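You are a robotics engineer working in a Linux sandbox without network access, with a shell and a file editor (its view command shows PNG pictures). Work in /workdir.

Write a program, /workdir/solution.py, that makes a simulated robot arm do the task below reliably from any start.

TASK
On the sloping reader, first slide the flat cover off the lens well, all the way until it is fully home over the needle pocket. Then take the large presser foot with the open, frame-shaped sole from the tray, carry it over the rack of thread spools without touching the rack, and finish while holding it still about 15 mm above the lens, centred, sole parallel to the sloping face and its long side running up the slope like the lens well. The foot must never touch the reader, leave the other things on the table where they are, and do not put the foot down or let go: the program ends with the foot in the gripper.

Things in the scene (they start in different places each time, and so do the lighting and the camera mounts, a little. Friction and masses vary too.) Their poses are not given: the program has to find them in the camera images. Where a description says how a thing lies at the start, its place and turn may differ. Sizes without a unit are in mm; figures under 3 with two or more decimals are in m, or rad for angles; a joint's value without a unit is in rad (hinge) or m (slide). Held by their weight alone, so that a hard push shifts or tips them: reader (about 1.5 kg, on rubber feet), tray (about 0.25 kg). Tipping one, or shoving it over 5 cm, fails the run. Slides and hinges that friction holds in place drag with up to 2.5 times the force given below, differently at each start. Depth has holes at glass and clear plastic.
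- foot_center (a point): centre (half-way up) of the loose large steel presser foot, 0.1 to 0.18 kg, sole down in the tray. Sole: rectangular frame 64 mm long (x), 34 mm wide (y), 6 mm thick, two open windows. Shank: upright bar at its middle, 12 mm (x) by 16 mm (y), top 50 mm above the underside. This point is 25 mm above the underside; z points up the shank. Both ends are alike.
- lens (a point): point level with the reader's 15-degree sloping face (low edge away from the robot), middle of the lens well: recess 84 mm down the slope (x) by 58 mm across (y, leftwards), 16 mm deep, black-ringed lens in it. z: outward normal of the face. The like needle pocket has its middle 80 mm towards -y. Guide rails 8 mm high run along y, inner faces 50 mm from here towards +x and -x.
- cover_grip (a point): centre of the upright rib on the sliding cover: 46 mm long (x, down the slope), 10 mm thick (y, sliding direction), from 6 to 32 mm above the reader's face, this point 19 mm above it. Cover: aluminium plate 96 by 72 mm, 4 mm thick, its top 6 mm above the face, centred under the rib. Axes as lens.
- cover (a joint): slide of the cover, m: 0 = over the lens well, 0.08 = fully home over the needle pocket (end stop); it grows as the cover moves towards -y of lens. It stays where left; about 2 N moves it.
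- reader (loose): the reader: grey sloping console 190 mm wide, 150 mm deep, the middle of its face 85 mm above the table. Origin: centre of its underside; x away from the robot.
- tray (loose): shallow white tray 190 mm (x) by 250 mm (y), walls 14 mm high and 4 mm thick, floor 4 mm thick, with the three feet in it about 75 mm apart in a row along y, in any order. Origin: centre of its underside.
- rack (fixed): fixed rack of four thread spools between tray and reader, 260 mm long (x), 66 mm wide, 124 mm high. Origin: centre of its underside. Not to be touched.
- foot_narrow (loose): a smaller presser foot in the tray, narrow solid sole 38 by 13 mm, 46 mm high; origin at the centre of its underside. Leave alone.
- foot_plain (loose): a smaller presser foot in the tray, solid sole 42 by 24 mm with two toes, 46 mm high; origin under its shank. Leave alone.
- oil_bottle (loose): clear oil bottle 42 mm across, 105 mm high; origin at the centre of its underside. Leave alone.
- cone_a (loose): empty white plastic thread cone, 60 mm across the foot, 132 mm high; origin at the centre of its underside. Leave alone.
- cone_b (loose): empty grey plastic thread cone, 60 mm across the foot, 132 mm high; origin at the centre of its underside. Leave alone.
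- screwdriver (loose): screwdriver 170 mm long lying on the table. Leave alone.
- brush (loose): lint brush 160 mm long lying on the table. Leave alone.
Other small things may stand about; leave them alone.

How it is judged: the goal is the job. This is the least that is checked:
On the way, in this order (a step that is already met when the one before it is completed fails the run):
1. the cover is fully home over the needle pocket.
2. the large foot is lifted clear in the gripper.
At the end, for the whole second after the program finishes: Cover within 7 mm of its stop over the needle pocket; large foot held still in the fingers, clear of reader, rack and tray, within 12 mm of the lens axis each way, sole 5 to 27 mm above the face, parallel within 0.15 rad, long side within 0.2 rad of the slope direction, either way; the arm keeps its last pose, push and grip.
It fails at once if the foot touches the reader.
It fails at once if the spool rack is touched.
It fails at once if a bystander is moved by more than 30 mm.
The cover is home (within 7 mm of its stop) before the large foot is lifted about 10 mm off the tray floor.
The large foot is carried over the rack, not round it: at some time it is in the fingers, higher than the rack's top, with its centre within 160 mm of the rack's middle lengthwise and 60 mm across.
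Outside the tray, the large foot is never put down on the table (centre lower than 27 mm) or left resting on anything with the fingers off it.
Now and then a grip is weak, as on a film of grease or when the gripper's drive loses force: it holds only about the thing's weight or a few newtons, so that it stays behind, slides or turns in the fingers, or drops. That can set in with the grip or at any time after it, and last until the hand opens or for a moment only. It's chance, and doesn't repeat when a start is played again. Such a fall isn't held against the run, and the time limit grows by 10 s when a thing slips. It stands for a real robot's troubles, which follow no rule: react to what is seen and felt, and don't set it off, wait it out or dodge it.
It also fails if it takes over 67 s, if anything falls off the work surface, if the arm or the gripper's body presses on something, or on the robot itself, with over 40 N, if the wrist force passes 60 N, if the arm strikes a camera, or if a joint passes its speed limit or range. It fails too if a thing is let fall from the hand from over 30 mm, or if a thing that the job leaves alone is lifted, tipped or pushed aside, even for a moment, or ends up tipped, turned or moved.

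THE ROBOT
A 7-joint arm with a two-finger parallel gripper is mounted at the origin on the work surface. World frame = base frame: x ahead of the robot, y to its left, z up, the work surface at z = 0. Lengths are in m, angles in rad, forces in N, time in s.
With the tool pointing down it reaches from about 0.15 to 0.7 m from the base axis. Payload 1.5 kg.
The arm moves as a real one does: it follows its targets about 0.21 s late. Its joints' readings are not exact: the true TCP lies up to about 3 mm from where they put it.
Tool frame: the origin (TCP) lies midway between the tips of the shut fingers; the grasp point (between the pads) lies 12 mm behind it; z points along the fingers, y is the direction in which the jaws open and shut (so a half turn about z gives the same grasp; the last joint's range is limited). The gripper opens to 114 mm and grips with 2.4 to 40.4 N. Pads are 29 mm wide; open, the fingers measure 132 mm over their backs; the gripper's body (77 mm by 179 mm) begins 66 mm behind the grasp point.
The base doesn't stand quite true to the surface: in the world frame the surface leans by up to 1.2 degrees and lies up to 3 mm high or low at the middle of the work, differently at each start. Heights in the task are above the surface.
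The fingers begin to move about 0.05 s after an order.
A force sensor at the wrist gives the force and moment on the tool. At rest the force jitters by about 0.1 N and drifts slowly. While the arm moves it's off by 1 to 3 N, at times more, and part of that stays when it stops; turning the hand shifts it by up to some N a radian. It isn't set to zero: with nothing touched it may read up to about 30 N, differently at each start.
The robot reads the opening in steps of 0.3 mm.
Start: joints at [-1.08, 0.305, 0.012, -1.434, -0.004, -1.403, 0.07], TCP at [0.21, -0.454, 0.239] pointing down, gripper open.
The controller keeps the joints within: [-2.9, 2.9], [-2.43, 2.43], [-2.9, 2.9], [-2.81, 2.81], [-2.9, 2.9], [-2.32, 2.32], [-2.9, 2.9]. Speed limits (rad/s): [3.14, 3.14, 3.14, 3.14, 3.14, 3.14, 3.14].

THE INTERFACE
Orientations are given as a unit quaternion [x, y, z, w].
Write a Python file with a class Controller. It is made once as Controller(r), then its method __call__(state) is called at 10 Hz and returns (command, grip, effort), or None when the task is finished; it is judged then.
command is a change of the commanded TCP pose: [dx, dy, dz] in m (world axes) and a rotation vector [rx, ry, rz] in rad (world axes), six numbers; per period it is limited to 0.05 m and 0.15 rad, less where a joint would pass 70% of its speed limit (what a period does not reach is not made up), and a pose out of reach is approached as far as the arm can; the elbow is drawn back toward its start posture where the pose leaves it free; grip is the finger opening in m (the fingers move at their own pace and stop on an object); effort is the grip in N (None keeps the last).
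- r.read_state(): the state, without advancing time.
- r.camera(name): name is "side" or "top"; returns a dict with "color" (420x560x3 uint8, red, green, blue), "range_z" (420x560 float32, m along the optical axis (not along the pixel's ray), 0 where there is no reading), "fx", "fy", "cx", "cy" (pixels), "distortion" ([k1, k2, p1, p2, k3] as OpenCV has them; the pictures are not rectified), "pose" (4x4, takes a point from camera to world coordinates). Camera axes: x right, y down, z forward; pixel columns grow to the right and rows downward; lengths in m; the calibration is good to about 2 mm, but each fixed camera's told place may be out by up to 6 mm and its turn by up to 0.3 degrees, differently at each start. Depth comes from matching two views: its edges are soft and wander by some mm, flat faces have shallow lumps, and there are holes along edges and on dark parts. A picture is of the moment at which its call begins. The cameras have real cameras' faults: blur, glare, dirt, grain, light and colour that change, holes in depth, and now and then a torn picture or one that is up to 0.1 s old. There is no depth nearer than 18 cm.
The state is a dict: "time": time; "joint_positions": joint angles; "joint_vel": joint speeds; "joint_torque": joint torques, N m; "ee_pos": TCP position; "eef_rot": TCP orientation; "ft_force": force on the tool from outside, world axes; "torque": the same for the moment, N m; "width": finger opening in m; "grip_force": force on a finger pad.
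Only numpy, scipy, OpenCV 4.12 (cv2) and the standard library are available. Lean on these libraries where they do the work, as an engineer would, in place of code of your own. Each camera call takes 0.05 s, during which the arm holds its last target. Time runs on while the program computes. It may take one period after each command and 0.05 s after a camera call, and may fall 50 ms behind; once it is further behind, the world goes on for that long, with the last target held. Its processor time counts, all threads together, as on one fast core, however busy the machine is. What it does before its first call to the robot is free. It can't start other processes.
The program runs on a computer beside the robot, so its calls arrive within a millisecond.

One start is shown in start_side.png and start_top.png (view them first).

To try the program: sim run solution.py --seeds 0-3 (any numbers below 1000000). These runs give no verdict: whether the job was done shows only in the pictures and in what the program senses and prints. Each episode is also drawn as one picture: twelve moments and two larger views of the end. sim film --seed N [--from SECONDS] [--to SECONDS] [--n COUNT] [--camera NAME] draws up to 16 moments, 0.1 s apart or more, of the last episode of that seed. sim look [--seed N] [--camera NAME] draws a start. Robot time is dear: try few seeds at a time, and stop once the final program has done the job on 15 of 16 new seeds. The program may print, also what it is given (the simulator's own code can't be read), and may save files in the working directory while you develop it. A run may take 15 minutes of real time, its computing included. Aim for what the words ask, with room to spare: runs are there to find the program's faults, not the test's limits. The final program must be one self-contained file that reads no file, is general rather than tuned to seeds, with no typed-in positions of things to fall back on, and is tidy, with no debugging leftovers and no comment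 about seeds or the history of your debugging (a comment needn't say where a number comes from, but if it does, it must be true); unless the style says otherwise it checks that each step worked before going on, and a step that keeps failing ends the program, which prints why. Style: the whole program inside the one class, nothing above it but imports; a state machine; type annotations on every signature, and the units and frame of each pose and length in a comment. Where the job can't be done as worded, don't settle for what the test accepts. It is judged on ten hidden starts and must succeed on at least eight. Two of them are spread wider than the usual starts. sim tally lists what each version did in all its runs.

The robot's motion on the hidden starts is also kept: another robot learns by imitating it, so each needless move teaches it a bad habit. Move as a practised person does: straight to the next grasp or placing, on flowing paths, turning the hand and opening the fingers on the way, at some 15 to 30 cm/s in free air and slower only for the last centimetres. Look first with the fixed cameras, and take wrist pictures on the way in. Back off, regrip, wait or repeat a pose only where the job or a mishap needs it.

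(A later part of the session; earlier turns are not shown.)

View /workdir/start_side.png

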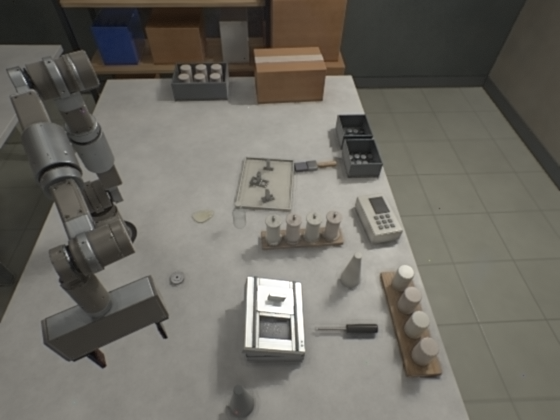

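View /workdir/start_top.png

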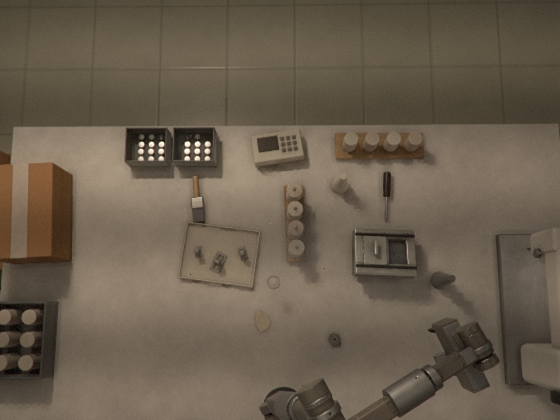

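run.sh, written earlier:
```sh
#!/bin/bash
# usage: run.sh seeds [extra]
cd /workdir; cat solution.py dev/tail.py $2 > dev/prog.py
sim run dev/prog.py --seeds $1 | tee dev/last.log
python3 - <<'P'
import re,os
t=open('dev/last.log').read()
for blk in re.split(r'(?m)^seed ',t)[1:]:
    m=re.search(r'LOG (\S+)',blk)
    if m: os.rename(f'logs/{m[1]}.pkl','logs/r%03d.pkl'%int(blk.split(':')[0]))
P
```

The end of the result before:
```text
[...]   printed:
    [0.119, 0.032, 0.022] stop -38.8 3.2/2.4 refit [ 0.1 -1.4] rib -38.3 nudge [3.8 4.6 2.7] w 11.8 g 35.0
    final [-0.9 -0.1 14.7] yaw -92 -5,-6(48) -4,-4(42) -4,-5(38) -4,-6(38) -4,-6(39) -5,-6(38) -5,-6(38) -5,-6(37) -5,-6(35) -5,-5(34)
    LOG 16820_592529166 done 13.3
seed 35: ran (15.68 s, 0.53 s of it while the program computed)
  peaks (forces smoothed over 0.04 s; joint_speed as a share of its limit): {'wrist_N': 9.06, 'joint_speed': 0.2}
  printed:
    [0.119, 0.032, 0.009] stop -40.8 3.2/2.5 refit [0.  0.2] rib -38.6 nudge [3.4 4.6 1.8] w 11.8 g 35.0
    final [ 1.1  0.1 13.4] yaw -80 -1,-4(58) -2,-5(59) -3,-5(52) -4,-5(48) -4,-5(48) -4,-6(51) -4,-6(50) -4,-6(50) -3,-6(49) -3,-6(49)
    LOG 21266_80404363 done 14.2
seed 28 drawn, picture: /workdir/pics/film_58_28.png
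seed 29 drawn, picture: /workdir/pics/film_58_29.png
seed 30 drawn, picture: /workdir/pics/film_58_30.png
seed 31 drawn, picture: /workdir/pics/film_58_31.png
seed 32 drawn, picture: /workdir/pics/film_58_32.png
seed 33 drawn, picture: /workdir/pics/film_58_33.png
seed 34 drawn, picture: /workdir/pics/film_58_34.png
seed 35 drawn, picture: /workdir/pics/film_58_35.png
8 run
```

```bash
cd /workdir && cat -n solution.py
```

```bash
cd /workdir && cat dev/run.sh dev/tail.py dev/log.py; sim tally | tail -40; ls pics | tail -20
```

```text
     1	from typing import Any
     2	
     3	import cv2
     4	import numpy as np
     5	from scipy import ndimage
     6	from scipy.spatial.transform import Rotation, Slerp
     7	
     8	
     9	class Controller:
    10	    """Slides the reader's cover home, then holds the large presser foot over the lens.
    11	
    12	    A state machine: each state is a method that runs once per period and returns the name of
    13	    the next state, or None to stay. Lengths are in m, angles in rad, forces in N and times in s
    14	    unless a comment says otherwise. A pose is a 4x4 matrix from its own frame to the world frame.
    15	
    16	    Frames:
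    17	      table  on the work surface, z along its normal, x and y nearly those of the world
    18	      face   middle of the reader's sloping face, x down the slope, y leftwards, z outwards
    19	      foot   middle of the sole's underside, x along the sole, z up the shank
    20	      tool   the TCP, z along the fingers, y across the jaws
    21	    """
    22	
    23	    PERIOD = 0.1  # s
    24	    CRUISE = 0.26  # m/s, in free air
    25	    CAREFUL = 0.07  # m/s, for the last centimetres
    26	    PUSHING = 0.09  # m/s, sliding the cover
    27	    FEELING = 0.011  # m/s, feeling for the cover's end stop
    28	    ACCELERATION = 0.55  # m/s^2
    29	    SPIN = 1.1  # rad/s, turning the hand
    30	    TRAVEL = 0.170  # m above the table: lowest carried point in transit (the cones are 0.132 high)
    31	    JAW_GAP = 0.040  # m, opening around the rib and around the shank
    32	    GRIP = 35.0  # N
    33	    TRIES = 4  # of each step
    34	    PATIENCE = 2.5  # s that the arm may take to settle at the end of a path
    35	    TOUCH = 1.5  # N on a pad of the open jaws that count as bumping into something
    36	
    37	    SLOPE = np.radians(15.0)  # rad, of the face against the table
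    38	    FACE_HEIGHT = 0.085  # m, face origin above the table
    39	    LENS_Y = 0.040  # m, face frame
    40	    HOME_Y = -0.040  # m, face frame: the rib with the cover at its stop
    41	    RIB_HALF = 0.005  # m, half the rib's thickness
    42	    HOVER = 0.017  # m, sole above the face as commanded; the arm settles about 0.002 lower
    43	    TRAY_FLOOR = 0.004  # m above the table
    44	    SHANK_TIP = 0.016  # m, foot frame: height of the fingertips in the grasp
    45	
    46	    ZOOM = 2  # samples a pixel when models are compared with pictures
    47	    # Box models, one box a row: x from, x to, y from, y to, z from, z to (mm), part number.
    48	    # Part HIDDEN blocks the view, but its own looks are not compared with the picture.
    49	    HIDDEN = 1
    50	    FRAME = np.array([(-32, 32, -17, -9, 0, 6, 2), (-32, 32, 9, 17, 0, 6, 2),  # foot frame: the sole's bars
    51	                      (-32, -24, -17, 17, 0, 6, 2), (24, 32, -17, 17, 0, 6, 2), (-9, 9, -17, 17, 0, 6, 2)])
    52	    FOOT = np.vstack([FRAME, (-6, 6, -8, 8, 6, 50, 3)])  # with the shank
    53	    SOLE = np.vstack([FRAME, (-6, 6, -8, 8, 6, 50, HIDDEN)])  # from above, where the shank is only a speck
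    54	    RIM = np.vstack([SOLE, (-20, 20, -10, 10, 0, 6.5, HIDDEN)])  # the part that no small foot can fill
    55	    READER = np.array([(-76, 76, -95, 95, -1, 0, 2),  # face frame: the face,
    56	                       (50, 58, -94, 94, 0, 8, 3), (-58, -50, -94, 94, 0, 8, 3),  # its rails,
    57	                       (-42, 42, -69, -11, 0, 0.1, 4), (-42, 42, 11, 69, 0, 0.1, 4)])  # its recesses
    58	
    59	    def __init__(self, r: Any) -> None:
    60	        cv2.setNumThreads(1)
    61	        self.r = r
    62	        self.state = "survey"
    63	        self.tries: dict[str, int] = {}  # failures so far, by reason
    64	        self.giving_up = False  # whether to stop once the hand has withdrawn
    65	        self.now: dict = {}  # the latest robot state
    66	        self.tool = np.eye(4)  # tool pose as read
    67	        self.trail: list[np.ndarray] = []  # the latest commanded tool poses, newest last
    68	        self.path: list[np.ndarray] = []  # tool poses still to command, one a period
    69	        self.busy = 0.0  # s, when a state last began or the path last moved on
    70	        self.opening = self.JAW_GAP  # m
    71	
    72	        self.rays: dict[str, np.ndarray] = {}  # per camera: each pixel's ray, camera frame, z = 1
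    73	        self.mount = {"side": np.eye(4), "top": np.eye(4)}  # per camera: told pose to corrected pose
    74	        self.table = np.eye(4)  # pose of the table frame
    75	        self.face = np.eye(4)  # pose of the face frame
    76	        self.foot = np.eye(4)  # pose of the foot frame where the foot was last seen at rest
    77	        self.origin: np.ndarray | None = None  # the same at the start, in the tray
    78	        self.others: list[np.ndarray] = []  # m, world frame: where the other shanks stood at the start
    79	        self.rack = np.zeros(3)  # m, world frame: middle of the spool tops
    80	        self.tall = np.zeros((0, 3))  # m, world frame: points high enough for the housing to hit
    81	        self.rib_y = 0.0  # m, face frame
    82	        self.uncovered: dict | None = None  # side view of the reader with its cover seen at home
    83	
    84	        self.stroke: list[tuple[float, float]] = []  # rib's y (m, face frame) and pad force (N)
    85	        self.grasp = np.eye(4)  # tool pose for gripping the shank
    86	        self.held = np.eye(4)  # foot frame to tool frame, as gripped
    87	        self.sightings: list[np.ndarray] = []  # per picture: the held sole's score at each shift
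    88	        self.nudge = np.zeros(3)  # m, face axes: correction of the final pose so far
    89	        self.dbg = {}
    90	
    91	    def __call__(self, state: dict) -> tuple[np.ndarray, float, float] | None:
    92	        self.now = state
    93	        self.tool = self._pose(state["ee_pos"], Rotation.from_quat(state["eef_rot"]).as_matrix())
    94	        self.trail = self.trail or [self.tool] * 7
    95	        following = getattr(self, "_" + self.state)()
    96	        if following or self.path:
    97	            self.busy = state["time"]
    98	        self.state = following or self.state
    99	        if self.state in ("done", "failed"):
   100	            return None
   101	        target = self.path.pop(0) if self.path else self.trail[-1]
   102	        command = self._between(self.trail[-1], target) + self._trim()
   103	        self.trail = self.trail[1:] + [target]
   104	        return command, self.opening, self.GRIP
   105	
   106	    # ------------------------------------------------------------------ states
   107	
   108	    def _survey(self) -> str:
   109	        """Finds everything with both cameras, the arm being out of the way, and starts the next step."""
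   110	        side, top = self._view("side", 3), self._view("top", 4)
   111	        first = self.origin is None
   112	        if first:
   113	            self._calibrate(side, top)
   114	        rough = self._find_reader(top)
   115	        if rough is None:
   116	            return self._retry("the reader is not to be seen") or "survey"
   117	        faces = [self._fit_reader(view, rough) for view in (side, top)]
   118	        if first:
   119	            self._remount(top, self._pose(faces[0][:3, 3] - faces[1][:3, 3]))
   120	        self.face = self._pose(faces[0][:3, 3], self._mean_turn(faces))
   121	
   122	        feet = self._find_feet(top, side)
   123	        evidence = [score for score, _ in feet] + [0.0, 0.0]
   124	        if evidence[0] < max(0.025, 1.3 * evidence[1]):
   125	            return self._retry("the large foot is not to be seen standing on its sole") or "survey"
   126	        self.foot = feet[0][1]
   127	        if first:
   128	            heights = self._into(self.table, top["points"])[..., 2]
   129	            self.tall = top["points"][(abs(heights - 0.115) < 0.025) & self._in_reach(top["points"])]
   130	            spools = self.tall[(self._into(self.face, self.tall)[:, 1] > 0.12) & (self.tall[:, 1] < self.foot[1, 3])]
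   131	            if len(spools) < 100:
   132	                return self._retry("the rack is not to be seen between tray and reader") or "survey"
   133	            self.rack, self.origin = np.median(spools, axis=0), self.foot
   134	            self.others = [pose[:3, 3] for _, pose in feet[1:]]
   135	        elif np.linalg.norm(self.foot[:3, 3] - self.origin[:3, 3]) > 0.15:
   136	            self.foot = self._raised(self.foot, 0.002)  # it may be off the tray's floor
   137	
   138	        self.rib_y = self._find_rib([side, top], self.face)
   139	        if np.isnan(self.rib_y):
   140	            return self._retry("the cover's rib is not to be seen") or "survey"
   141	        self.uncovered = side if self._is_home(self.rib_y) else None
   142	        return self._start_reach(self.trail[-1]) if self.uncovered else self._start_push()
   143	
   144	    def _push_cover(self) -> str | None:
   145	        """Pushes until the end stop is felt: the pad's force rises above the slide's drag."""
   146	        _, y, z = self._into(self.face, self.tool[:3, 3])
   147	        force = self.now["grip_force"]
   148	        if z > 0.028:
   149	            return self._start_withdraw("a finger came down on the cover's rib") if force > 2 * self.TOUCH else None
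   150	        self.stroke.append((y + self.JAW_GAP / 2 - self.RIB_HALF, force))
   151	        near = self.HOME_Y + 0.008  # m, face frame: from here on the stop is expected
   152	        drag = np.median([pad for rib, pad in self.stroke if rib > near][-4:] or [2.5])
   153	        if self.path and not (self.stroke[-1][0] < near and force > drag + 0.45):
   154	            return None
   155	        self.dbg["stop"] = (self.stroke[-1], drag)
   156	        return self._start_reach(self._pose(self.tool[:3, 3] + 0.006 * self.face[:3, 1], self.trail[-1][:3, :3]))
   157	
   158	    def _reach_foot(self) -> str | None:
   159	        if self.now["grip_force"] > self.TOUCH and np.linalg.norm(self.tool[:3, 3] - self.grasp[:3, 3]) < 0.06:
   160	            return self._start_withdraw("a finger bumped into something on its way to the shank")
   161	        if self._arrived(0.004):
   162	            self.opening = 0.0
   163	            return "grip_foot" if self.uncovered else "check_cover"
   164	        return self._start_withdraw("the arm does not get to the foot") if self._waited(self.PATIENCE) else None
   165	
   166	    def _check_cover(self) -> str:
   167	        """While the jaws close and the arm hides nothing: is the cover home, and where is the reader now?"""
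   168	        side = self._view("side", 2)
   169	        face = self._fit_reader(side, self.face)
   170	        self.dbg["refit"] = (self._into(self.face, face[:3, 3]), self._find_rib([side], face))
   171	        if not self._is_home(self._find_rib([side], face)):
   172	            return self._start_withdraw("the cover is not home")
   173	        self.face, self.uncovered = face, side
   174	        return "grip_foot"
   175	
   176	    def _grip_foot(self) -> str | None:
   177	        """Lifts only once the jaws are firm on something as thick as the shank."""
   178	        if self._holding() and self.now["grip_force"] > 0.7 * self.GRIP:
   179	            return self._start_carry()
   180	        if not self._waited(0.8):
   181	            return None
   182	        if not self._holding():
   183	            return self._start_withdraw("the jaws did not close on the shank")
   184	        self.opening = self.JAW_GAP
   185	        return self._retry("the grip is weak") or "reopen"
   186	
   187	    def _reopen(self) -> str | None:
   188	        if self.now["width"] < 0.7 * self.JAW_GAP and not self._waited(1.0):
   189	            return None
   190	        self.opening = 0.0
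   191	        return "grip_foot"
   192	
   193	    def _carry(self) -> str | None:
   194	        if not self._holding():
   195	            return self._start_withdraw("the foot slipped out of the fingers")
   196	        sole = self._into(self.face, (self.tool @ self.held)[:3, 3]) - [0, self.LENS_Y, 0]
   197	        return "lower" if not self.path or (np.linalg.norm(sole[:2]) < 0.02 and sole[2] < 0.095) else None
   198	
   199	    def _lower(self) -> str | None:
   200	        """Comes down over the lens, steering by the sole as the side camera sees it, and settles."""
   201	        if not self._holding():
   202	            return self._start_withdraw("the foot slipped out of the fingers")
   203	        offset = self._sight_foot()
   204	        miss = np.zeros(3) if offset is None else -offset - self.nudge
   205	        if self.path or (abs(miss[2]) > 0.005 and len(self.sightings) < 60):
   206	            step = np.clip(0.7 * miss, [-0.0015, -0.0015, -0.003], [0.0015, 0.0015, 0.015])
   207	            self.nudge = self.nudge + step
   208	            self.path = [self._pose(self.face[:3, :3] @ step) @ pose for pose in self.path or self.trail[-1:]]
   209	            return None
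   210	        if self._arrived(0.004) and self._waited(0.55):
   211	            return "done"
   212	        if self._waited(self.PATIENCE):
   213	            print("Stopped: the arm does not get to the pose over the lens.")
   214	            return "failed"
   215	        return None
   216	
   217	    def _withdraw(self) -> str | None:
   218	        if not self._arrived(0.01) and not self._waited(self.PATIENCE):
   219	            return None
   220	        return "failed" if self.giving_up else "survey"
   221	
   222	    # ------------------------------------------------------------------ transitions
   223	
   224	    def _start_push(self) -> str:
   225	        """Plans one stroke: down astride the rib, then along the rails with one pad against it."""
   226	        hand = self._upright(self._yaw(self.face))
   227	        # Face frame. The fingertips sink a little on the way, so that the pad's friction presses
   228	        # the reader down on its feet rather than lifting it.
   229	        end = self.HOME_Y + self.RIB_HALF - self.JAW_GAP / 2
   230	        astride, near, beyond = (self._pose(self._out(self.face, point), hand) for point in
   231	                                 ([0, self.rib_y, 0.021], [0, end + 0.004, 0.017], [0, end - 0.012, 0.016]))
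   232	        self._plan(self.trail[-1], self._ascent(self.trail[-1], self.TRAVEL) + [
   233	            (self._raised(astride, self.TRAVEL), self.CRUISE), (self._backed(astride, 0.025), self.CRUISE),
   234	            (astride, self.CAREFUL), (near, self.PUSHING), (beyond, self.FEELING)])
   235	        self.opening, self.stroke = self.JAW_GAP, []
   236	        return "push_cover"
   237	
   238	    def _start_reach(self, start: np.ndarray) -> str:
   239	        """Plans the way from a tool pose to the foot, turning the hand on the way."""
   240	        grasp = self._choose_grasp()
   241	        if grasp is None:
< truncated lines 242-504 >
... []
   505	        for ray in self.rays["top"][peaks] @ camera[:3, :3].T:
   506	            spot = (camera[:3, 3] + ray * (0.035 - camera[2, 3]) / ray[2])[:2]  # m, table frame
   507	            guess = self.table @ self._pose([*spot, self.TRAY_FLOOR])
   508	            if not self._in_reach(guess[:3, 3]) or (np.linalg.norm(tall[:, :2] - spot, axis=1) < 0.025).sum() < 3:
   509	                continue
   510	            pose, aside = self._align([(top, self.SOLE), (side, self.FOOT)], guess, np.radians(np.arange(-100, 101, 10)), 4)
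   511	            evidence = [self._match(view, self.RIM, p, 1)[0] * self._outline(view, p) for view, p in ((top, pose), (side, aside))]
   512	            if all(np.linalg.norm(pose[:3, 3] - other) > 0.015 for other in self.others):
   513	                found.append((float(np.sqrt(np.prod(evidence))), pose))
   514	        self.dbg["feet"] = sorted([round(float(f[0]), 3) for f in found])[::-1]
   515	        return sorted(found, key=lambda item: -item[0])
   516	
   517	    def _sight_foot(self) -> np.ndarray | None:
   518	        """Where the side camera sees the held foot, from where it should be (m, face axes), if it can tell.
   519	
   520	        The near half of the sole is sought where it differs from the picture of the bare reader.
   521	        One picture can mislead, so the scores of the latest ones are pooled.
   522	        """
   523	        if abs(self.held[1, 0]) < 0.5:  # with the jaws across the sole, the housing hides it
   524	            return None
   525	        view, foot = self._view("side", 1), self.tool @ self.held
   526	        faces, corner = self._render(view, self.FOOT, foot, 4)
   527	        ends = (self._project(view, self._out(foot, [[-0.032, 0, 0.006], [0.032, 0, 0.006]])) - corner) * self.ZOOM
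   528	        rows, columns = np.indices(faces.shape)
   529	        near = rows > np.polyval(np.polyfit(ends[:, 0], ends[:, 1], 1), columns)
   530	        gap = self._distance(faces > 0)
   531	        ground = near & (gap > 0.5) & (gap < 3.5)
   532	        sole = [mask for mask in (near & (faces == 6 + axis) for axis in range(3)) if mask.sum() > 20]
   533	        bars = np.any(sole, axis=0)
   534	        whole = ground | bars
   535	
   536	        before, after = np.array([6, 4]), np.array([4, 11])  # pixels searched left and up, right and down
   537	        size = np.array(faces.shape[::-1]) + (before + after) * self.ZOOM
   538	        shade = self._crop(view["shade"], corner - before, size)
   539	        change = shade - self._crop(self.uncovered["shade"], corner - before, size)
   540	        absent = self._spread(change, whole)
   541	        present = self._spread(change, ground) + sum(self._spread(shade - shade.mean(), mask) for mask in sole)
   542	        likeness = np.maximum(absent - present, 0) / (absent + whole.sum() * 0.05 ** 2)
   543	
   544	        # The hand's shadow can look like the sole, but it does not change the depth.
   545	        known = np.isfinite(view["depth"]) | np.isfinite(self.uncovered["depth"])
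   546	        solid = known & ~(abs(view["depth"] - self.uncovered["depth"]) < 0.008)
   547	        filled, judged = (self._sums(self._crop(mask.astype(np.float32), corner - before, size), bars) for mask in (solid, known))
   548	        self.sightings.append(likeness * np.clip((filled / (judged + 1) - 0.2) / 0.4, 0, 1))
   549	        pooled = np.average(self.sightings, axis=0, weights=0.82 ** np.arange(len(self.sightings))[::-1])
   550	
   551	        # The fingers above the sole score a little too, so lower peaks count for more; and the foot
   552	        # can only be off sideways by as much as the arm's own error.
   553	        axes = self.face[:3, :3]
   554	        pixels = self._pixels_per_metre(view, foot, axes)
   555	        down, right = np.indices(pooled.shape) / self.ZOOM - before[::-1, None, None]
   556	        sideways = right - np.maximum(down, 0) * pixels[0, 2] / pixels[1, 2]
   557	        score, shift = self._peak(pooled * (1 + 0.06 * down) * np.exp(-(sideways / 6) ** 2))
   558	        self.dbg.setdefault("raw", []).append((*np.round(np.linalg.solve(pixels[:, :2], shift - before) * 1e3), round(score * 100)))
   559	        if len(self.sightings) < 2 or score < 0.2:
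   560	            return None
   561	
   562	        # The camera cannot tell nearer (y) from lower (z). A small offset is put down to where the
   563	        # shank sits on the pads; the rest, if downward in the picture, to the foot having slid.
   564	        x, seen = np.linalg.solve(pixels[:, :2], shift - before)
   565	        y, z = np.interp(seen, [-0.014, -0.005, 0.007], [-0.001, -0.005, 0.007]), 0.0
   566	        if seen < -0.005:
   567	            x, z = np.linalg.solve(pixels[:, ::2], shift - before - y * pixels[:, 1])
   568	        return np.array([np.clip(x, -0.005, 0.005), y, z])
   569	
   570	    def _outline(self, view: dict, foot: np.ndarray) -> float:
   571	        """Geometric mean of the picture's contrast across six stretches of the sole's outline."""
   572	        stretches = [((x, -13), (x, 13)) for x in (-32, 32)]  # mm, foot frame
   573	        stretches += [((10 * sign, y), (30 * sign, y)) for sign in (-1, 1) for y in (-17, 17)]
   574	        contrast = []
   575	        for ends in stretches:
   576	            a, b = self._project(view, self._out(foot, np.c_[ends, [4, 4]] / 1000))
   577	            normal = np.array([a[1] - b[1], b[0] - a[0]]) / np.linalg.norm(b - a)
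   578	            grid = np.linspace(a, b, 6) + np.arange(-2, 2.1, 0.5)[:, None, None] * normal
   579	            profile = cv2.remap(view["shade"], grid.astype(np.float32), None, cv2.INTER_LINEAR).mean(axis=1)
   580	            contrast.append(abs(profile[2:] - profile[:-2]).max() + 1e-4)
   581	        return float(np.exp(np.log(contrast).mean()))
   582	
   583	    def _align(self, looks: list[tuple[dict, np.ndarray]], pose: np.ndarray, turns: np.ndarray, reach: int,
   584	               small: bool = True) -> list[np.ndarray]:
   585	        """Poses from _match, one for each (view, model), at the turn about the table's normal that suits all best."""
   586	        def turned(start: np.ndarray, angle: float) -> np.ndarray:
   587	            return self._pose(start[:3, 3], Rotation.from_rotvec(angle * self.table[:3, 2]).as_matrix() @ start[:3, :3])
   588	
   589	        fits = [[self._match(*look, turned(pose, angle), reach, small) for look in looks] for angle in turns]
   590	        scores = np.array([sum(score for score, _ in fit) for fit in fits])
   591	        best = int(scores.argmax())
   592	        extra = self._vertex(scores, best) * (turns[1] - turns[0])
   593	        return [self._match(*look, turned(found, extra), 1, small)[1] for look, (_, found) in zip(looks, fits[best])]
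   594	
   595	    def _match(self, view: dict, model: np.ndarray, pose: np.ndarray, reach: int,
   596	               small: bool = True) -> tuple[float, np.ndarray]:
   597	        """Slides a model over the table, up to `reach` pixels, to where it best explains the picture.
   598	
   599	        Metal may look lighter or darker than its ground, so the shade of each part is fitted freely;
   600	        for a small thing, so are those of its side faces and of the shadow hugging it.
   601	        Returns the share of the picture's variance explained, and the pose.
   602	        """
   603	        def blur(image: np.ndarray, pixels: float) -> np.ndarray:
   604	            return cv2.GaussianBlur(image.astype(np.float32), (0, 0), pixels * self.ZOOM)
   605	
   606	        margin = 3 if small else 1  # pixels of ground around the model
   607	        faces, corner = self._render(view, model, pose, margin)
   608	        if not small:
   609	            faces -= faces % 3
   610	        body = faces > 0
   611	        window = (self._distance(body) <= margin) & (self._distance(faces // 3 == self.HIDDEN) > 1.5)
   612	        areas = np.bincount(faces[window], minlength=1)
   613	        layers = [np.ones(body.shape, np.float32)]
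   614	        layers += [blur(faces == k, 0.85) for k in range(1, len(areas)) if areas[k] > 4 * self.ZOOM ** 2]
   615	        if small:
   616	            layers.append(blur(blur(body, 2.3) * ~body, 0.85))
   617	
   618	        patch = self._crop(view["shade"], corner - reach, np.array(body.shape[::-1]) + 2 * reach * self.ZOOM)
   619	        patch -= patch.mean()
   620	        template = np.zeros(body.shape, np.float32)
   621	        explained = 0.0
   622	        for column in np.linalg.qr(np.column_stack([layer[window] for layer in layers]))[0].T[1:]:
   623	            template[window] = column
   624	            explained += self._sums(patch, template) ** 2
   625	        score, shift = self._peak(explained / (self._spread(patch, window) + window.sum() * 0.04 ** 2))
   626	        axes = self.table[:3, :2]
   627	        move = axes @ np.linalg.solve(self._pixels_per_metre(view, pose, axes), shift - reach)
   628	        return score, self._pose(pose[:3, 3] + move, pose[:3, :3])
   629	
   630	    # ------------------------------------------------------------------ picture tools
   631	
   632	    def _render(self, view: dict, model: np.ndarray, pose: np.ndarray, margin: int) -> tuple[np.ndarray, np.ndarray]:
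   633	        """Casts rays at a box model: a zoomed map of 3 * part + face axis (0 for none), and its corner pixel."""
   634	        lows, highs = model[:, 0:6:2] / 1000, model[:, 1:6:2] / 1000
   635	        hull = self._project(view, self._out(pose, np.stack(np.meshgrid(*zip(lows.min(0), highs.max(0))), -1)))
   636	        corner = hull.min(0) - margin - 1
   637	        size = np.ceil((hull.max(0) + margin + 1 - corner) * self.ZOOM).astype(int)
   638	        camera = (np.linalg.inv(pose) @ view["pose"]).astype(np.float32)
   639	        rays = camera[:3, :3] @ self._crop(self.rays[view["name"]], corner, size).reshape(-1, 3).T + 1e-9
   640	        nearest = np.full(rays.shape[1], np.inf, np.float32)
   641	        faces = np.zeros(rays.shape[1], int)
   642	        for low, high, part in zip(lows, highs, model[:, 6]):
   643	            a, b = [(end - camera[:3, 3]).astype(np.float32)[:, None] / rays for end in (low, high)]
   644	            entries = np.minimum(a, b)
   645	            entry = entries.max(0)
   646	            hit = (entry < np.maximum(a, b).min(0)) & (entry < nearest)
   647	            nearest[hit] = entry[hit]
   648	            faces[hit] = 3 * part + entries[:, hit].argmax(0)
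   649	        return faces.reshape(size[1], size[0]), corner
   650	
   651	    def _crop(self, image: np.ndarray, corner: np.ndarray, size: np.ndarray) -> np.ndarray:
   652	        """A zoomed patch, `size` samples wide and high, from the pixel `corner` on."""
   653	        warp = np.array([[1 / self.ZOOM, 0, corner[0]], [0, 1 / self.ZOOM, corner[1]]])
   654	        return cv2.warpAffine(image, warp, tuple(size), flags=cv2.INTER_LINEAR | cv2.WARP_INVERSE_MAP,
   655	                              borderMode=cv2.BORDER_REPLICATE)
   656	
   657	    def _distance(self, mask: np.ndarray) -> np.ndarray:
   658	        """Pixels from each sample to a zoomed mask."""
   659	        return cv2.distanceTransform((~mask).astype(np.uint8), cv2.DIST_L2, 3) / self.ZOOM
   660	
   661	    @staticmethod
   662	    def _sums(patch: np.ndarray, weights: np.ndarray) -> np.ndarray:
   663	        """Weighted sum of the patch, for every shift of the weights."""
   664	        return cv2.matchTemplate(patch, weights.astype(np.float32), cv2.TM_CCORR)
   665	
   666	    def _spread(self, patch: np.ndarray, mask: np.ndarray) -> np.ndarray:
   667	        """Sum of squared deviations from the mean under the mask, for every shift of the mask."""
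   668	        return np.maximum(self._sums(patch ** 2, mask) - self._sums(patch, mask) ** 2 / max(mask.sum(), 1), 0)
   669	
   670	    def _peak(self, scores: np.ndarray) -> tuple[float, np.ndarray]:
   671	        """The best of a zoomed map of scores, and its place in pixels (column, row)."""
   672	        row, column = np.unravel_index(scores.argmax(), scores.shape)
   673	        place = [column + self._vertex(scores[row], column), row + self._vertex(scores[:, column], row)]
   674	        return float(scores[row, column]), np.array(place) / self.ZOOM
   675	
   676	    def _pixels_per_metre(self, view: dict, pose: np.ndarray, axes: np.ndarray) -> np.ndarray:
   677	        """How a frame's origin moves in the picture (rows) with each of some world directions (columns)."""
   678	        return (self._project(view, pose[:3, 3] + 0.001 * axes.T) - self._project(view, pose[:3, 3])).T / 0.001
   679	
   680	    # ------------------------------------------------------------------ geometry
   681	
   682	    @staticmethod
   683	    def _pose(position: np.ndarray | list, rotation: np.ndarray | None = None) -> np.ndarray:
   684	        pose = np.eye(4)
   685	        pose[:3, 3] = position
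   686	        if rotation is not None:
   687	            pose[:3, :3] = rotation
   688	        return pose
   689	
   690	    @staticmethod
   691	    def _into(frame: np.ndarray, points: np.ndarray | list) -> np.ndarray:
   692	        """World points in a frame."""
   693	        return (np.asarray(points) - frame[:3, 3]) @ frame[:3, :3]
   694	
   695	    @staticmethod
   696	    def _out(frame: np.ndarray, points: np.ndarray | list) -> np.ndarray:
   697	        """A frame's points in the world."""
   698	        return np.asarray(points) @ frame[:3, :3].T + frame[:3, 3]
   699	
   700	    @staticmethod
   701	    def _between(start: np.ndarray, end: np.ndarray) -> np.ndarray:
   702	        """Shift (m) and rotation vector (rad), world axes, from one pose to another."""
   703	        return np.r_[end[:3, 3] - start[:3, 3], Rotation.from_matrix(end[:3, :3] @ start[:3, :3].T).as_rotvec()]
   704	
   705	    @staticmethod
   706	    def _mean_turn(poses: list[np.ndarray]) -> np.ndarray:
   707	        return Rotation.from_matrix([pose[:3, :3] for pose in poses]).mean().as_matrix()
   708	
   709	    @staticmethod
   710	    def _yaw(pose: np.ndarray) -> float:
   711	        """Heading of the frame's x axis about the world's z."""
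   712	        return float(np.arctan2(pose[1, 0], pose[0, 0]))
   713	
   714	    @staticmethod
   715	    def _in_reach(points: np.ndarray) -> np.ndarray:
   716	        """Which world points lie over the part of the table that the arm can work on."""
   717	        return (points[..., 0] > 0.15) & (points[..., 0] < 0.75) & (abs(points[..., 1]) < 0.62)
   718	
   719	    @staticmethod
   720	    def _vertex(values: np.ndarray, i: int) -> float:
   721	        """Offset from index i of the peak of the parabola through it and its neighbours."""
   722	        if i in (0, len(values) - 1):
   723	            return 0.0
   724	        return float(0.5 * (values[i - 1] - values[i + 1]) / (values[i - 1] - 2 * values[i] + values[i + 1] - 1e-12))
```

```text
#!/bin/bash
# usage: run.sh seeds [extra]
cd /workdir; cat solution.py dev/tail.py $2 > dev/prog.py
sim run dev/prog.py --seeds $1 | tee dev/last.log
python3 - <<'P'
import re,os
t=open('dev/last.log').read()
for blk in re.split(r'(?m)^seed ',t)[1:]:
    m=re.search(r'LOG (\S+)',blk)
    if m: os.rename(f'logs/{m[1]}.pkl','logs/r%03d.pkl'%int(blk.split(':')[0]))
P


Base = Controller
import pickle, os, time as _t
class Controller(Base):
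    def __init__(s, r):
        s.L = {'ticks': [], 'shots': [], 'snaps': {}}
        class Spy:
            def camera(_, n):
                st = r.read_state(); c = r.camera(n)
                s.L['shots'].append((s.state, n, st, dict(c, range_z=c['range_z'].astype(np.float16)))) if len(s.L['shots']) < 45 else 0; return c
            def read_state(_): return r.read_state()
        Base.__init__(s, Spy())
    def snap(s, tag):
        s.L['snaps'][tag] = (s.r.read_state(), [s.r.camera('side') for _ in range(2)], [s.r.camera('top') for _ in range(1)])
    def __call__(s, st):
        try:
            out = Base.__call__(s, st)
        except Exception:
            import traceback; traceback.print_exc(); out = None
        s.L['ticks'].append((s.state, st, s.trail[-1].copy(), s.opening))
        if out is None:
            try:
                g = s.dbg; lens = s._into(s.face, (s.tool @ s.held)[:3, 3]) - [0, .04, 0]
                print(g['feet'], 'stop %.1f %.1f/%.1f' % (g['stop'][0][0] * 1e3, g['stop'][0][1], g['stop'][1]), 'refit', np.round(g['refit'][0][:2] * 1e3, 1), 'rib %.1f' % (g['refit'][1] * 1e3), 'nudge', np.round(s.nudge * 1e3, 1), 'w %.1f g %.1f' % (st['width'] * 1e3, st['grip_force']))
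                print('final', np.round((lens - s.nudge) * 1e3, 1), 'yaw %.0f' % np.degrees(s._yaw(s.tool)), ' '.join('%d,%d(%d)' % x for x in g.get('raw', [])))
            except Exception as e: print(repr(e))
            s.L['end'] = [s.r.camera('side'), s.r.camera('top')]
            s.L['vars'] = {k: v for k, v in s.__dict__.items() if k not in ('L', 'r', 'rays', 'uncovered') and not callable(v)}
            tag = '%d_%d' % (os.getpid(), _t.time_ns() % 10**9)
            pickle.dump(s.L, open('/workdir/logs/%s.pkl' % tag, 'wb'))
            print('LOG', tag, s.state, round(st['time'], 1))
        return out
import sys,pickle,numpy as np
from scipy.spatial.transform import Rotation as Ro
np.set_printoptions(precision=1,suppress=True,linewidth=220,floatmode='fixed',sign=' ')
L=pickle.load(open('logs/r%03d.pkl'%int(sys.argv[1]),'rb'));f0=L['ticks'][0][1]['ft_force']
for s,st,c,o in L['ticks']:
    if len(sys.argv)>2 and s not in sys.argv[2:]: continue
    print('%5.2f %-10s'%(st['time'],s),st['ee_pos']*1e3,(c[:3,3]-st['ee_pos'])*1e3,'%4.1f'%np.degrees((Ro.from_matrix(c[:3,:3])*Ro.from_quat(st['eef_rot']).inv()).magnitude()),st['ft_force']-f0,'w%.1f g%.1f v%.2f q7 %.2f'%(st['width']*1e3,st['grip_force'],abs(st['joint_vel']).max(),st['joint_positions'][6]))
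versions 1-3: 19 runs
version 4, dev/prog.py: 3 runs, on seeds 0-2; peak wrist force 11 N, highest fall 0 mm, largest shift of a thing to be left alone 18 mm
version 5, dev/prog.py: 2 runs, on seeds 1-2; peak wrist force 13 N, highest fall 0 mm, largest shift of a thing to be left alone 0 mm
version 6, dev/prog.py: 2 runs, on seeds 3-4; peak wrist force 8 N, highest fall 0 mm, largest shift of a thing to be left alone 0 mm
version 7, dev/prog.py: 2 runs, on seeds 5-6; peak wrist force 9 N, highest fall 0 mm, largest shift of a thing to be left alone 0 mm
version 8, dev/prog.py: 2 runs, on seeds 9,11; peak wrist force 9 N, highest fall 0 mm, largest shift of a thing to be left alone 0 mm
version 9, dev/prog.py: 6 runs, on seeds 7-8,12-15; peak wrist force 10 N, highest fall 0 mm, largest shift of a thing to be left alone 0 mm
version 10, dev/prog.py: 1 runs, on seeds 7; peak wrist force 10 N, highest fall 0 mm, largest shift of a thing to be left alone 0 mm
version 11, dev/prog.py: 2 runs, on seeds 16-17; peak wrist force 8 N, highest fall 78 mm, largest shift of a thing to be left alone 0 mm
version 12, dev/prog.py: 2 runs, on seeds 18-19; peak wrist force 44 N, highest fall 119 mm, largest shift of a thing to be left alone 17 mm
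version 13, dev/prog.py: 1 runs, on seeds 7; peak wrist force 10 N, highest fall 0 mm, largest shift of a thing to be left alone 0 mm
version 14, dev/prog.py: 8 runs, on seeds 20-27; peak wrist force 9 N, highest fall 0 mm, largest shift of a thing to be left alone 0 mm
version 15, dev/prog.py: 8 runs, on seeds 28-35; peak wrist force 10 N, highest fall 0 mm, largest shift of a thing to be left alone 0 mm
The program as it stands hasn't run.
film_50_20.png
film_50_21.png
film_50_22.png
film_50_23.png
film_50_24.png
film_50_25.png
film_50_26.png
film_50_27.png
film_58_28.png
film_58_29.png
film_58_30.png
film_58_31.png
film_58_32.png
film_58_33.png
film_58_34.png
film_58_35.png
look_1.png
part_0_7.png
v0.png
v1.png
```

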